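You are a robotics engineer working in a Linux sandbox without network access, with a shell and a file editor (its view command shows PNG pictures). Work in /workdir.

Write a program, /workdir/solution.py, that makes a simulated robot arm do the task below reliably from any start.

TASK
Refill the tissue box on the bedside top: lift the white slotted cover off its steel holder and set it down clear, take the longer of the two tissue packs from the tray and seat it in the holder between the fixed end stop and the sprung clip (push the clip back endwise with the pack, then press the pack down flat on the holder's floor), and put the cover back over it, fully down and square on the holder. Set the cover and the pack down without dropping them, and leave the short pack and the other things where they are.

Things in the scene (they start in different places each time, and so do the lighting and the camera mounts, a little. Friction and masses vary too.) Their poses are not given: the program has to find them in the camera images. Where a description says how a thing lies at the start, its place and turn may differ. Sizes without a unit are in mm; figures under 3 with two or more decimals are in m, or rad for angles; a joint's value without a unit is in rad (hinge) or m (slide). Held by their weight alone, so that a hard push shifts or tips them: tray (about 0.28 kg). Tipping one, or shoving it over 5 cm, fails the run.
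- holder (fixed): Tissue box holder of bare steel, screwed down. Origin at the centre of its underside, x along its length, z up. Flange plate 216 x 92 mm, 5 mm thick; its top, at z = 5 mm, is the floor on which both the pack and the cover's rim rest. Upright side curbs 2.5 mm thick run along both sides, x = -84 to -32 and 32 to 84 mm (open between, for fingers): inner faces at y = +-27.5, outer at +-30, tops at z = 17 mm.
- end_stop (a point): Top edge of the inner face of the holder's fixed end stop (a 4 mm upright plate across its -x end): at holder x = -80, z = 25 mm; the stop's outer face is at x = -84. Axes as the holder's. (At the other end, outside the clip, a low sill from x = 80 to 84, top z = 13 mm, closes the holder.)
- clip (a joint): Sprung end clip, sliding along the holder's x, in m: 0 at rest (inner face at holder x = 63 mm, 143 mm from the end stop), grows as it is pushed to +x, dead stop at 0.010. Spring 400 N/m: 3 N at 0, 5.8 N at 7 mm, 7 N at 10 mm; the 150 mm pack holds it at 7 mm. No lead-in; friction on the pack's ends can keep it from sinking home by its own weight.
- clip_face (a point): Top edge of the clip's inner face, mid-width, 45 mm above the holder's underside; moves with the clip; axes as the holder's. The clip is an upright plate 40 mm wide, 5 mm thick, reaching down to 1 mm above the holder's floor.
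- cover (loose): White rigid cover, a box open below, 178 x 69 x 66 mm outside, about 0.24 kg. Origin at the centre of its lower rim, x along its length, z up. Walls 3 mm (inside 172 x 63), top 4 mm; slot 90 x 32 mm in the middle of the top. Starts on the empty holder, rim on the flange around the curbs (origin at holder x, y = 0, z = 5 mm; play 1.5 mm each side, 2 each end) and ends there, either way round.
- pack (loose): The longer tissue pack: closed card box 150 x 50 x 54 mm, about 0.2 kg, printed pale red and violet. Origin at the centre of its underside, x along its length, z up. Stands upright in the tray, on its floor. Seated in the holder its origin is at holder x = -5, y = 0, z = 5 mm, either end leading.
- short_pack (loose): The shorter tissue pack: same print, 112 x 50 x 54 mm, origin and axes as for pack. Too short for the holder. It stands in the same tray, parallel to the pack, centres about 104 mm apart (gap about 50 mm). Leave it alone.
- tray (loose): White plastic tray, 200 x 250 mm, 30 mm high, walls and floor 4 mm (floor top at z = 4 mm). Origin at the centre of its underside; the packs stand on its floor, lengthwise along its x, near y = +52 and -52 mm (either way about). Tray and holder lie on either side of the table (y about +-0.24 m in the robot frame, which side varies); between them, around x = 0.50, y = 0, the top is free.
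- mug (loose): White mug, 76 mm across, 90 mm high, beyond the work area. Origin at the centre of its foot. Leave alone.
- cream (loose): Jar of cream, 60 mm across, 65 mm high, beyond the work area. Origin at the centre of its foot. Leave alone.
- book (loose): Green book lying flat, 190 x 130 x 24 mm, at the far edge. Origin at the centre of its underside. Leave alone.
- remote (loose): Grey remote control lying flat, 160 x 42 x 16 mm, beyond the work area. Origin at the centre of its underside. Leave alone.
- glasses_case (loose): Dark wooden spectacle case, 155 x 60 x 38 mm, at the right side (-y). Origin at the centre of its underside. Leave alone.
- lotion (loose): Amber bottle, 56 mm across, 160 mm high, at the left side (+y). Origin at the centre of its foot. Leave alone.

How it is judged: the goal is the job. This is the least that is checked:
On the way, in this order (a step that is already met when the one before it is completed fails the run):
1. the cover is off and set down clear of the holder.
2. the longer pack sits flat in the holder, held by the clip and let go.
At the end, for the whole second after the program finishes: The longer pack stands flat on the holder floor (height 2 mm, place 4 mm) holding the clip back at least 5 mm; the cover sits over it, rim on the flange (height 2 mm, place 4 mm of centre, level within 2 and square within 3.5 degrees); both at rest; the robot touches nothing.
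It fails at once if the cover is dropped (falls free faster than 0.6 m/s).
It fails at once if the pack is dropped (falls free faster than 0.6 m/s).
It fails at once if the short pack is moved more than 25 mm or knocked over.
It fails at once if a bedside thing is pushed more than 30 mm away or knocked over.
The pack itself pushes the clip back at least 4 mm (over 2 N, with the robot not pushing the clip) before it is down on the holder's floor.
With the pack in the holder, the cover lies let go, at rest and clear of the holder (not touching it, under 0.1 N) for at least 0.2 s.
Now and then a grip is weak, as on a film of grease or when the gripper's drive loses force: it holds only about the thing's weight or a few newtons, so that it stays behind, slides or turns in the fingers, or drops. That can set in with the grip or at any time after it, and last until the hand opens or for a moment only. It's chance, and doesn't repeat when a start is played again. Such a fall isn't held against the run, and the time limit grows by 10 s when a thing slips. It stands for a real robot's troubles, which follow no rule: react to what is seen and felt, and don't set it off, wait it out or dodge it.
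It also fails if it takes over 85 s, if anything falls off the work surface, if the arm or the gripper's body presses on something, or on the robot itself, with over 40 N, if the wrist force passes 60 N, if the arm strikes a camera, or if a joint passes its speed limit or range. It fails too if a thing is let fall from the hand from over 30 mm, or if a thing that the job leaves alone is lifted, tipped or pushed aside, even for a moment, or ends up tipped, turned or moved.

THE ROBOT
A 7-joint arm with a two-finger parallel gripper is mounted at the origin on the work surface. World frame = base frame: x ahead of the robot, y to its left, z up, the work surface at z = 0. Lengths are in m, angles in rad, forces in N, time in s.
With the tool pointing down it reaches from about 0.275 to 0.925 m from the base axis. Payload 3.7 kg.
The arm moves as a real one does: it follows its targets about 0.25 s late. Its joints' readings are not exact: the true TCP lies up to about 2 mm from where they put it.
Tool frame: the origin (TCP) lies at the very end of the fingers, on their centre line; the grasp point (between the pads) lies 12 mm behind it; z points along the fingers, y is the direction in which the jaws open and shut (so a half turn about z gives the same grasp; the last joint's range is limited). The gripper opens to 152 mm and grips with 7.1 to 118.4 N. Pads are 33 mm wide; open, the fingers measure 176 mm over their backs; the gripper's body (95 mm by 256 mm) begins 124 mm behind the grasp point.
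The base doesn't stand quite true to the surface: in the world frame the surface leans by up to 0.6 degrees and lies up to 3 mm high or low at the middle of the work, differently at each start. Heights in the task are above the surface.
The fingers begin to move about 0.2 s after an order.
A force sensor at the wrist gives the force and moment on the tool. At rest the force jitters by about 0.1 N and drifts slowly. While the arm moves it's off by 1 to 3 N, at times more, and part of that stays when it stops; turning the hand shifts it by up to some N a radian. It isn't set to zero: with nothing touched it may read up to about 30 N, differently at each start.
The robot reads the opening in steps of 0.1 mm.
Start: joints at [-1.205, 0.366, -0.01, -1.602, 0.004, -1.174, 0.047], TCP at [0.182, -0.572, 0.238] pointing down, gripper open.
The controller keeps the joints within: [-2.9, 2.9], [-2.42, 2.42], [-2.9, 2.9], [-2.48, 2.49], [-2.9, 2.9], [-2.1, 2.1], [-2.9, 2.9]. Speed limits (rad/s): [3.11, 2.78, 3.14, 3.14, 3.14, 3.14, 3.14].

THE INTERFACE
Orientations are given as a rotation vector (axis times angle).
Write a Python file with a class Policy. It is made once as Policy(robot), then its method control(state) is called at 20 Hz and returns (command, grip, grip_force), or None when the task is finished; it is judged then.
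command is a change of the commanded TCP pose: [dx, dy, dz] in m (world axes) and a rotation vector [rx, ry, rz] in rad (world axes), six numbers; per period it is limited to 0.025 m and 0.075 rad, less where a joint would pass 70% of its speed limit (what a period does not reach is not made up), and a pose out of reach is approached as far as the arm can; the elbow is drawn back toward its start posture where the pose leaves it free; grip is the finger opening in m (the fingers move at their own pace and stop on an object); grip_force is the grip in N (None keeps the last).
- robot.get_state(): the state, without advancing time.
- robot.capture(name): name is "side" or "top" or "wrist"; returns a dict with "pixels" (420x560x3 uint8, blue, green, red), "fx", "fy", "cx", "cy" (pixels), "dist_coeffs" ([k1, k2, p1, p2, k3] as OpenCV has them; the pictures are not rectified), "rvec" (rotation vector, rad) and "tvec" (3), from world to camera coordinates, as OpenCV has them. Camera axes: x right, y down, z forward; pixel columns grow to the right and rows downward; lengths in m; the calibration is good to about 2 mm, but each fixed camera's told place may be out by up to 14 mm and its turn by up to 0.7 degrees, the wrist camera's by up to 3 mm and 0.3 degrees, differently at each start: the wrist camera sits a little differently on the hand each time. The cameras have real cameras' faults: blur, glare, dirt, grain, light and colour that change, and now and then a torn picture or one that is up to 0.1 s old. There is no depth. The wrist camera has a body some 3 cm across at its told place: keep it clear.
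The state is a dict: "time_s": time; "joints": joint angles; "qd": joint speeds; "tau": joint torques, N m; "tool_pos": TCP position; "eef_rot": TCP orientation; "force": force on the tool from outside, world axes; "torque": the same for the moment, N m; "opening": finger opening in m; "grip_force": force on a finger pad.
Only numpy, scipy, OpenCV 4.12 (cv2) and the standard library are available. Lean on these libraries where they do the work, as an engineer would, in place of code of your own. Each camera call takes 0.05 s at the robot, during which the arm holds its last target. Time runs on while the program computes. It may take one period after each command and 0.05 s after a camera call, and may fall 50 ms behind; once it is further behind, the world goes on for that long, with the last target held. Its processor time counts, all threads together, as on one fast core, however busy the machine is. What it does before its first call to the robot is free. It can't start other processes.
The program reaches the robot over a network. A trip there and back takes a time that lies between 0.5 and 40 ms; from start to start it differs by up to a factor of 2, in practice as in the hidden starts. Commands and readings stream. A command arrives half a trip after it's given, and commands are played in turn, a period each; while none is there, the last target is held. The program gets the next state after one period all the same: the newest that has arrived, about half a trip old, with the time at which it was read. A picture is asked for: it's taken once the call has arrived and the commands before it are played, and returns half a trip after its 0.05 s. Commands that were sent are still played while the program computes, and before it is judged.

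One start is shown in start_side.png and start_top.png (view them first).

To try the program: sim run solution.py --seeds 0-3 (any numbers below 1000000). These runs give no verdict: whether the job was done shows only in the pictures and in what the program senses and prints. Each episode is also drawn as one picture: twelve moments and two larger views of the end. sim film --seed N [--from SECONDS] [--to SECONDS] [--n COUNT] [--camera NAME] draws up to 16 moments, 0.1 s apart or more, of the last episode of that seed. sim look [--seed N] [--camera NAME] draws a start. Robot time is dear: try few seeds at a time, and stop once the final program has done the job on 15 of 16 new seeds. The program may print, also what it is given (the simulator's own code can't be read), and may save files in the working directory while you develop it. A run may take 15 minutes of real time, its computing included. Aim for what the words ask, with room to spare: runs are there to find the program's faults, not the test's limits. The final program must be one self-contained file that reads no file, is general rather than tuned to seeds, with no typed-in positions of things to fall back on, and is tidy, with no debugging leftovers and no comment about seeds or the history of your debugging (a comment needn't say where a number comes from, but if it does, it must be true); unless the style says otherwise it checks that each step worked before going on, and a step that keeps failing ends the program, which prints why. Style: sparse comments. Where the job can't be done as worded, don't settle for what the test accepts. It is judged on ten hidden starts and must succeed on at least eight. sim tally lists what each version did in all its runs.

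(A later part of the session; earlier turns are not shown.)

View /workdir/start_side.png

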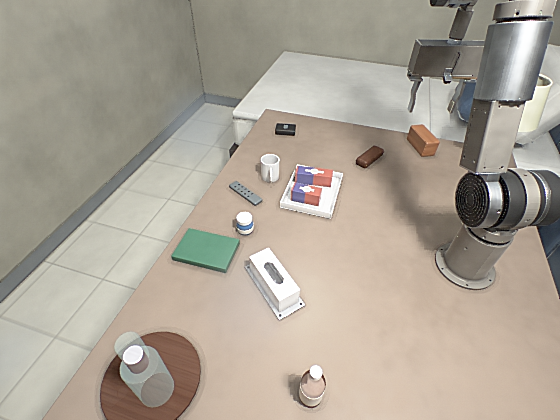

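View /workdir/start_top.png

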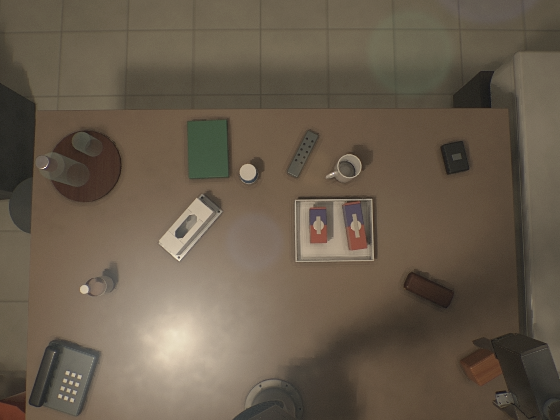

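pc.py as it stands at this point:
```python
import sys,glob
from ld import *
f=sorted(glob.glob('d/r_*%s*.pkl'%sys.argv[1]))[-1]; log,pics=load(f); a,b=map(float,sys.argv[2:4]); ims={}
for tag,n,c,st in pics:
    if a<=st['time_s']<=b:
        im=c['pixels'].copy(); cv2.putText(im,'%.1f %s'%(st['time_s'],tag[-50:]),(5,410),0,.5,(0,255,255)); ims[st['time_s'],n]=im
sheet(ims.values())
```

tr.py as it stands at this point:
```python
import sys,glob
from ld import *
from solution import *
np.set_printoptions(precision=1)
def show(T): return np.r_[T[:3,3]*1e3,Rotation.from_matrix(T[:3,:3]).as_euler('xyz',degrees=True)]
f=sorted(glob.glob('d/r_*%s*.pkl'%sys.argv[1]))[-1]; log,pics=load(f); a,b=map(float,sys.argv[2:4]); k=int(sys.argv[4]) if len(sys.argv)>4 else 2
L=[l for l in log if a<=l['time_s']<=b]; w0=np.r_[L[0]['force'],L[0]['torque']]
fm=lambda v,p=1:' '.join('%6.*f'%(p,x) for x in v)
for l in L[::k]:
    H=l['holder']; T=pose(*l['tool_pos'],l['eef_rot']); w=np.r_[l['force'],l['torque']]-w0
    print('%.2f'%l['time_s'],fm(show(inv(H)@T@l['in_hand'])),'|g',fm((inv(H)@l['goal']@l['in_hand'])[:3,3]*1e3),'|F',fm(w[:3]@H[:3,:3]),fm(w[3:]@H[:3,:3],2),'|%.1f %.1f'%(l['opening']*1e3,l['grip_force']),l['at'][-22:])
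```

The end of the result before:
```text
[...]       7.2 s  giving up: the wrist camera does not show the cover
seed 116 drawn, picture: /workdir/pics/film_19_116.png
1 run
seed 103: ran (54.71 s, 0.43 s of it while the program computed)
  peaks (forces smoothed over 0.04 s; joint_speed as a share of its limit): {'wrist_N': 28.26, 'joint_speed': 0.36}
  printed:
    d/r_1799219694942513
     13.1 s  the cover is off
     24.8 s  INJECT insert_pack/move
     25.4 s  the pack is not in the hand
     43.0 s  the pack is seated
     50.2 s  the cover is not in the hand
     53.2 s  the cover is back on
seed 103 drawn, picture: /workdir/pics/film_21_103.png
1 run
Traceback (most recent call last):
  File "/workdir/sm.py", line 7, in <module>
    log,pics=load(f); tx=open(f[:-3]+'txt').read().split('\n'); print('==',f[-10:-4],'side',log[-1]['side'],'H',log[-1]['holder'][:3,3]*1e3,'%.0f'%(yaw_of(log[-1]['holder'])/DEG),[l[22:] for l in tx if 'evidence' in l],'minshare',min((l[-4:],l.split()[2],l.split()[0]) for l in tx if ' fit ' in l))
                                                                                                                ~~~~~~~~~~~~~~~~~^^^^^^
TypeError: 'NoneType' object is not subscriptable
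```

```bash
cd /workdir; cat d/r_*912290.txt; cat d/r_*030358.txt | head -80; python3 pc.py 912290 0 9; cp m.png m2.png; python3 pc.py 030358 1 24; python3 tr.py 942513 49.4 51 2
```

View /workdir/m2.png

View /workdir/m.png

```text
  4.0   fit calibrate [ 3.01 -1.    0.32  0.    0.    0.01] 0.91
  4.0   fit measure [408.28 344.55  10.8    0.     0.   -40.69] 0.66
  4.0   fit measure [405.77 347.04  12.99  -0.02   4.79 -41.21] 0.74
  4.8   fit measure [407.88 344.9   13.08   0.     0.   -40.96] 0.69
  4.8   fit measure [405.17 347.59  15.1   -0.02   5.07 -41.35] 0.74
  5.6   fit measure [407.64 345.08  14.72   0.     0.   -40.63] 0.66
  5.6   fit measure [404.5  347.92  17.    -0.02   5.31 -41.17] 0.71
  6.4   fit measure [406.96 344.76  17.73   0.     0.   -41.12] 0.61
  6.4   fit measure [404.02 347.98  19.43  -0.01   5.39 -41.23] 0.63
  7.2 giving up: the wrist camera does not show the cover
  3.2   fit calibrate [ 1.23 -0.96  0.31  0.    0.    0.04] 0.90
  3.2   fit measure [ 458.2  -296.73    7.53    0.      0.     48.88] 0.57
  3.2   fit measure [ 456.27 -298.53   10.54   -0.      2.65   48.67] 0.51
  4.0   fit measure [ 457.95 -296.49   10.26    0.      0.     48.7 ] 0.65
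  4.0   fit measure [ 456.93 -297.47   11.6    -0.      1.42   48.6 ] 0.62
  6.5   fit grasp [  1.59   0.01  25.97 180.     0.     0.01] 0.26
  8.0   fit measure_in_hand [  0.08   0.    19.19 180.    -0.     0.  ] 0.45
  8.0   fit measure_in_hand [  1.42   0.    31.52 180.     0.27  -0.  ] 0.53
  8.0   fit measure_in_hand [  4.26   0.    34.3  180.     2.75  -0.  ] 0.51
  8.0   fit measure_in_hand [   1.25    0.     31.41 -180.      0.14   -0.  ] 0.53
  8.0   fit measure_in_hand [  7.09   0.    32.22 180.     0.99  -0.  ] 0.52
  8.0   fit measure_in_hand [  8.77   0.    38.09 180.     6.43  -0.  ] 0.36
  8.0   fit measure_in_hand [  6.41   0.    31.57 180.     0.39  -0.  ] 0.52
  8.0   fit measure_in_hand [  7.61   0.    32.73 180.     1.46  -0.  ] 0.52
  8.0   fit measure_in_hand [  1.09   0.    31.29 180.     0.    -0.  ] 0.51
  8.0   fit measure_in_hand [ -0.93   0.    23.29 180.    -1.35   0.  ] 0.29
  8.0   fit measure_in_hand [  1.72  -0.    31.9  180.     0.55  -0.  ] 0.51
  8.0   fit measure_in_hand [   3.19   -0.     31.91 -180.      0.53   -0.  ] 0.61
  8.0   fit measure_in_hand [  6.67  -0.    36.43 180.     4.69  -0.  ] 0.49
  8.0   fit measure_in_hand [  7.27  -0.    32.7  180.     1.37  -0.  ] 0.53
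  8.0   fit measure_in_hand [  6.54  -0.    32.02 180.     0.72  -0.  ] 0.53
  8.0   fit measure_in_hand [ 14.01  -0.    41.85 180.    10.55  -0.  ] 0.42
  8.0   fit measure_in_hand [  7.92  -0.    33.31 180.     1.93  -0.  ] 0.53
  8.0   fit measure_in_hand [  2.6   -0.    31.44 180.     0.    -0.  ] 0.61
  8.0 setting the cover down to grip it anew
 13.2   fit measure [-1.95 -0.42  6.45  0.    0.    1.  ] 0.47
 13.2   fit measure [-7.24  0.37 14.07 -0.03  4.85  0.35] 0.45
 13.2   fit measure [-1.73 -0.24  5.3   0.    0.    0.88] 0.49
 13.2   fit measure [-5.38  0.14 10.47 -0.01  3.13  0.56] 0.50
 15.4   fit <genexpr> [ 7.16  2.32  6.71  1.85 -7.11  1.32] 0.45
 15.4   fit <genexpr> [ 9.75  0.58  5.02  0.18 -9.15  1.25] 0.48
 15.4   fit <genexpr> [-12.36   1.    23.6   -0.46   8.55   0.22] 0.37
 15.4   fit <genexpr> [10.35  0.72  4.94  0.27 -9.73  1.23] 0.47
 15.4   fit <genexpr> [-15.69  -0.44  25.09  -2.13  16.56  -0.76] 0.38
 16.3   fit hunt [ 9.54  0.82  3.99  0.59 -8.73  1.4 ] 0.48
 22.1   fit <genexpr> [-4.7   4.69  7.28  4.11  5.24 -0.01] 0.43
 22.1   fit <genexpr> [ 0.31  6.39  2.77  5.98 -0.9   0.21] 0.45
 22.1   fit <genexpr> [-0.05  5.73  1.78  5.36  0.14  0.26] 0.51
 22.1   fit <genexpr> [ 2.38  3.13 -0.37  3.03 -2.99  0.29] 0.40
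 22.1   fit <genexpr> [-14.66   2.41   6.04   2.06  13.68  -0.57] 0.31
 23.1   fit hunt [-0.34  4.45  3.7   4.25 -0.39  0.14] 0.50
 23.1 giving up: the cover cannot be found standing upright
49.42 -112.1   35.5   88.8    0.2   -0.6    0.8 |g  -19.1    5.1   84.0 |F    0.0    0.0    0.0   0.00   0.00   0.00 |68.9 17.0 g_the_cover/carry/move
49.52  -79.5   26.7   89.1    0.2   -0.6    0.7 |g   -4.8    1.3   84.1 |F   -1.6    2.4   -0.5  -0.02  -0.08   0.02 |68.9 17.0 g_the_cover/carry/move
49.62  -49.9   18.1   89.2    0.1   -0.7    0.6 |g    0.0   -0.0   84.1 |F    0.8    0.4   -1.0   0.00  -0.17   0.02 |68.9 17.0 g_the_cover/carry/move
49.72  -26.2    9.9   89.2    0.0   -0.7    0.4 |g    0.0   -0.0   84.1 |F    1.9   -0.0   -0.9  -0.06  -0.23   0.01 |68.9 17.0 the_cover/carry/settle
49.82  -10.5    3.4   89.2   -0.0   -0.7    0.2 |g    0.0   -0.0   84.1 |F    2.5   -0.3    0.5  -0.07  -0.23   0.01 |68.9 17.0 the_cover/carry/settle
49.92   -3.4    0.0   88.4   -0.0   -0.6   -0.0 |g   -0.0   -0.0   83.8 |F    1.2    0.3    0.4  -0.09  -0.14   0.02 |68.9 17.0 cover/lower_cover/move
50.10   -0.6   -0.0   86.3   -0.0   -0.3    0.1 |g   -0.0   -0.0   81.9 |F   -0.1    0.3    1.0  -0.01  -0.01   0.00 |68.9 9.0 cover/lower_cover/move
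50.20   -0.2    0.1   85.6    0.0   -0.2    0.1 |g   -0.0   -0.0   90.4 |F    0.1    0.1    2.4  -0.02  -0.04   0.01 |60.7 0.0 move
50.30   -0.2   -0.1   84.7   -0.0   -0.1    0.1 |g   -1.1   -0.4  101.9 |F    0.1    0.0    2.4  -0.03  -0.02   0.00 |54.8 0.0 t/view_from_above/move
50.40   -0.9   -0.2   84.8   -0.1    0.1    0.1 |g   -9.2   -3.1  111.9 |F    0.2    0.2    2.2  -0.01  -0.05   0.01 |54.1 0.0 t/view_from_above/move
50.50   -3.1   -0.3   88.9   -0.2    0.5   -0.1 |g  -25.5   -8.7  131.9 |F   -0.1    1.2    1.1   0.06  -0.07   0.02 |63.2 0.0 t/view_from_above/move
50.60   -5.0   -2.7   98.3   -0.2    0.4   -0.4 |g  -45.9  -15.7  157.0 |F   -0.3    0.0    0.1  -0.01  -0.07   0.01 |84.1 0.0 t/view_from_above/move
50.70   -9.9   -4.0  114.8    0.0    0.1   -0.4 |g  -58.2  -19.9  172.0 |F    1.3    1.4    1.1  -0.04  -0.15   0.01 |104.5 0.0 t/view_from_above/move
50.80  -21.5   -4.9  136.0    0.3   -0.2   -0.3 |g  -62.2  -21.3  177.0 |F   -0.6    0.8    2.4   0.02  -0.07  -0.00 |109.3 0.0 t/view_from_above/move
50.90  -36.0   -8.2  155.6    0.5   -0.3   -0.1 |g  -62.2  -21.3  177.0 |F   -1.3    0.3    3.1  -0.04   0.09   0.02 |110.0 0.0 view_from_above/settle
51.00  -46.2  -11.3  169.5    0.6   -0.4   -0.1 |g  -62.2  -21.3  177.0 |F   -0.7    0.8    4.6  -0.03   0.06   0.02 |110.0 0.0 view_from_above/settle
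```

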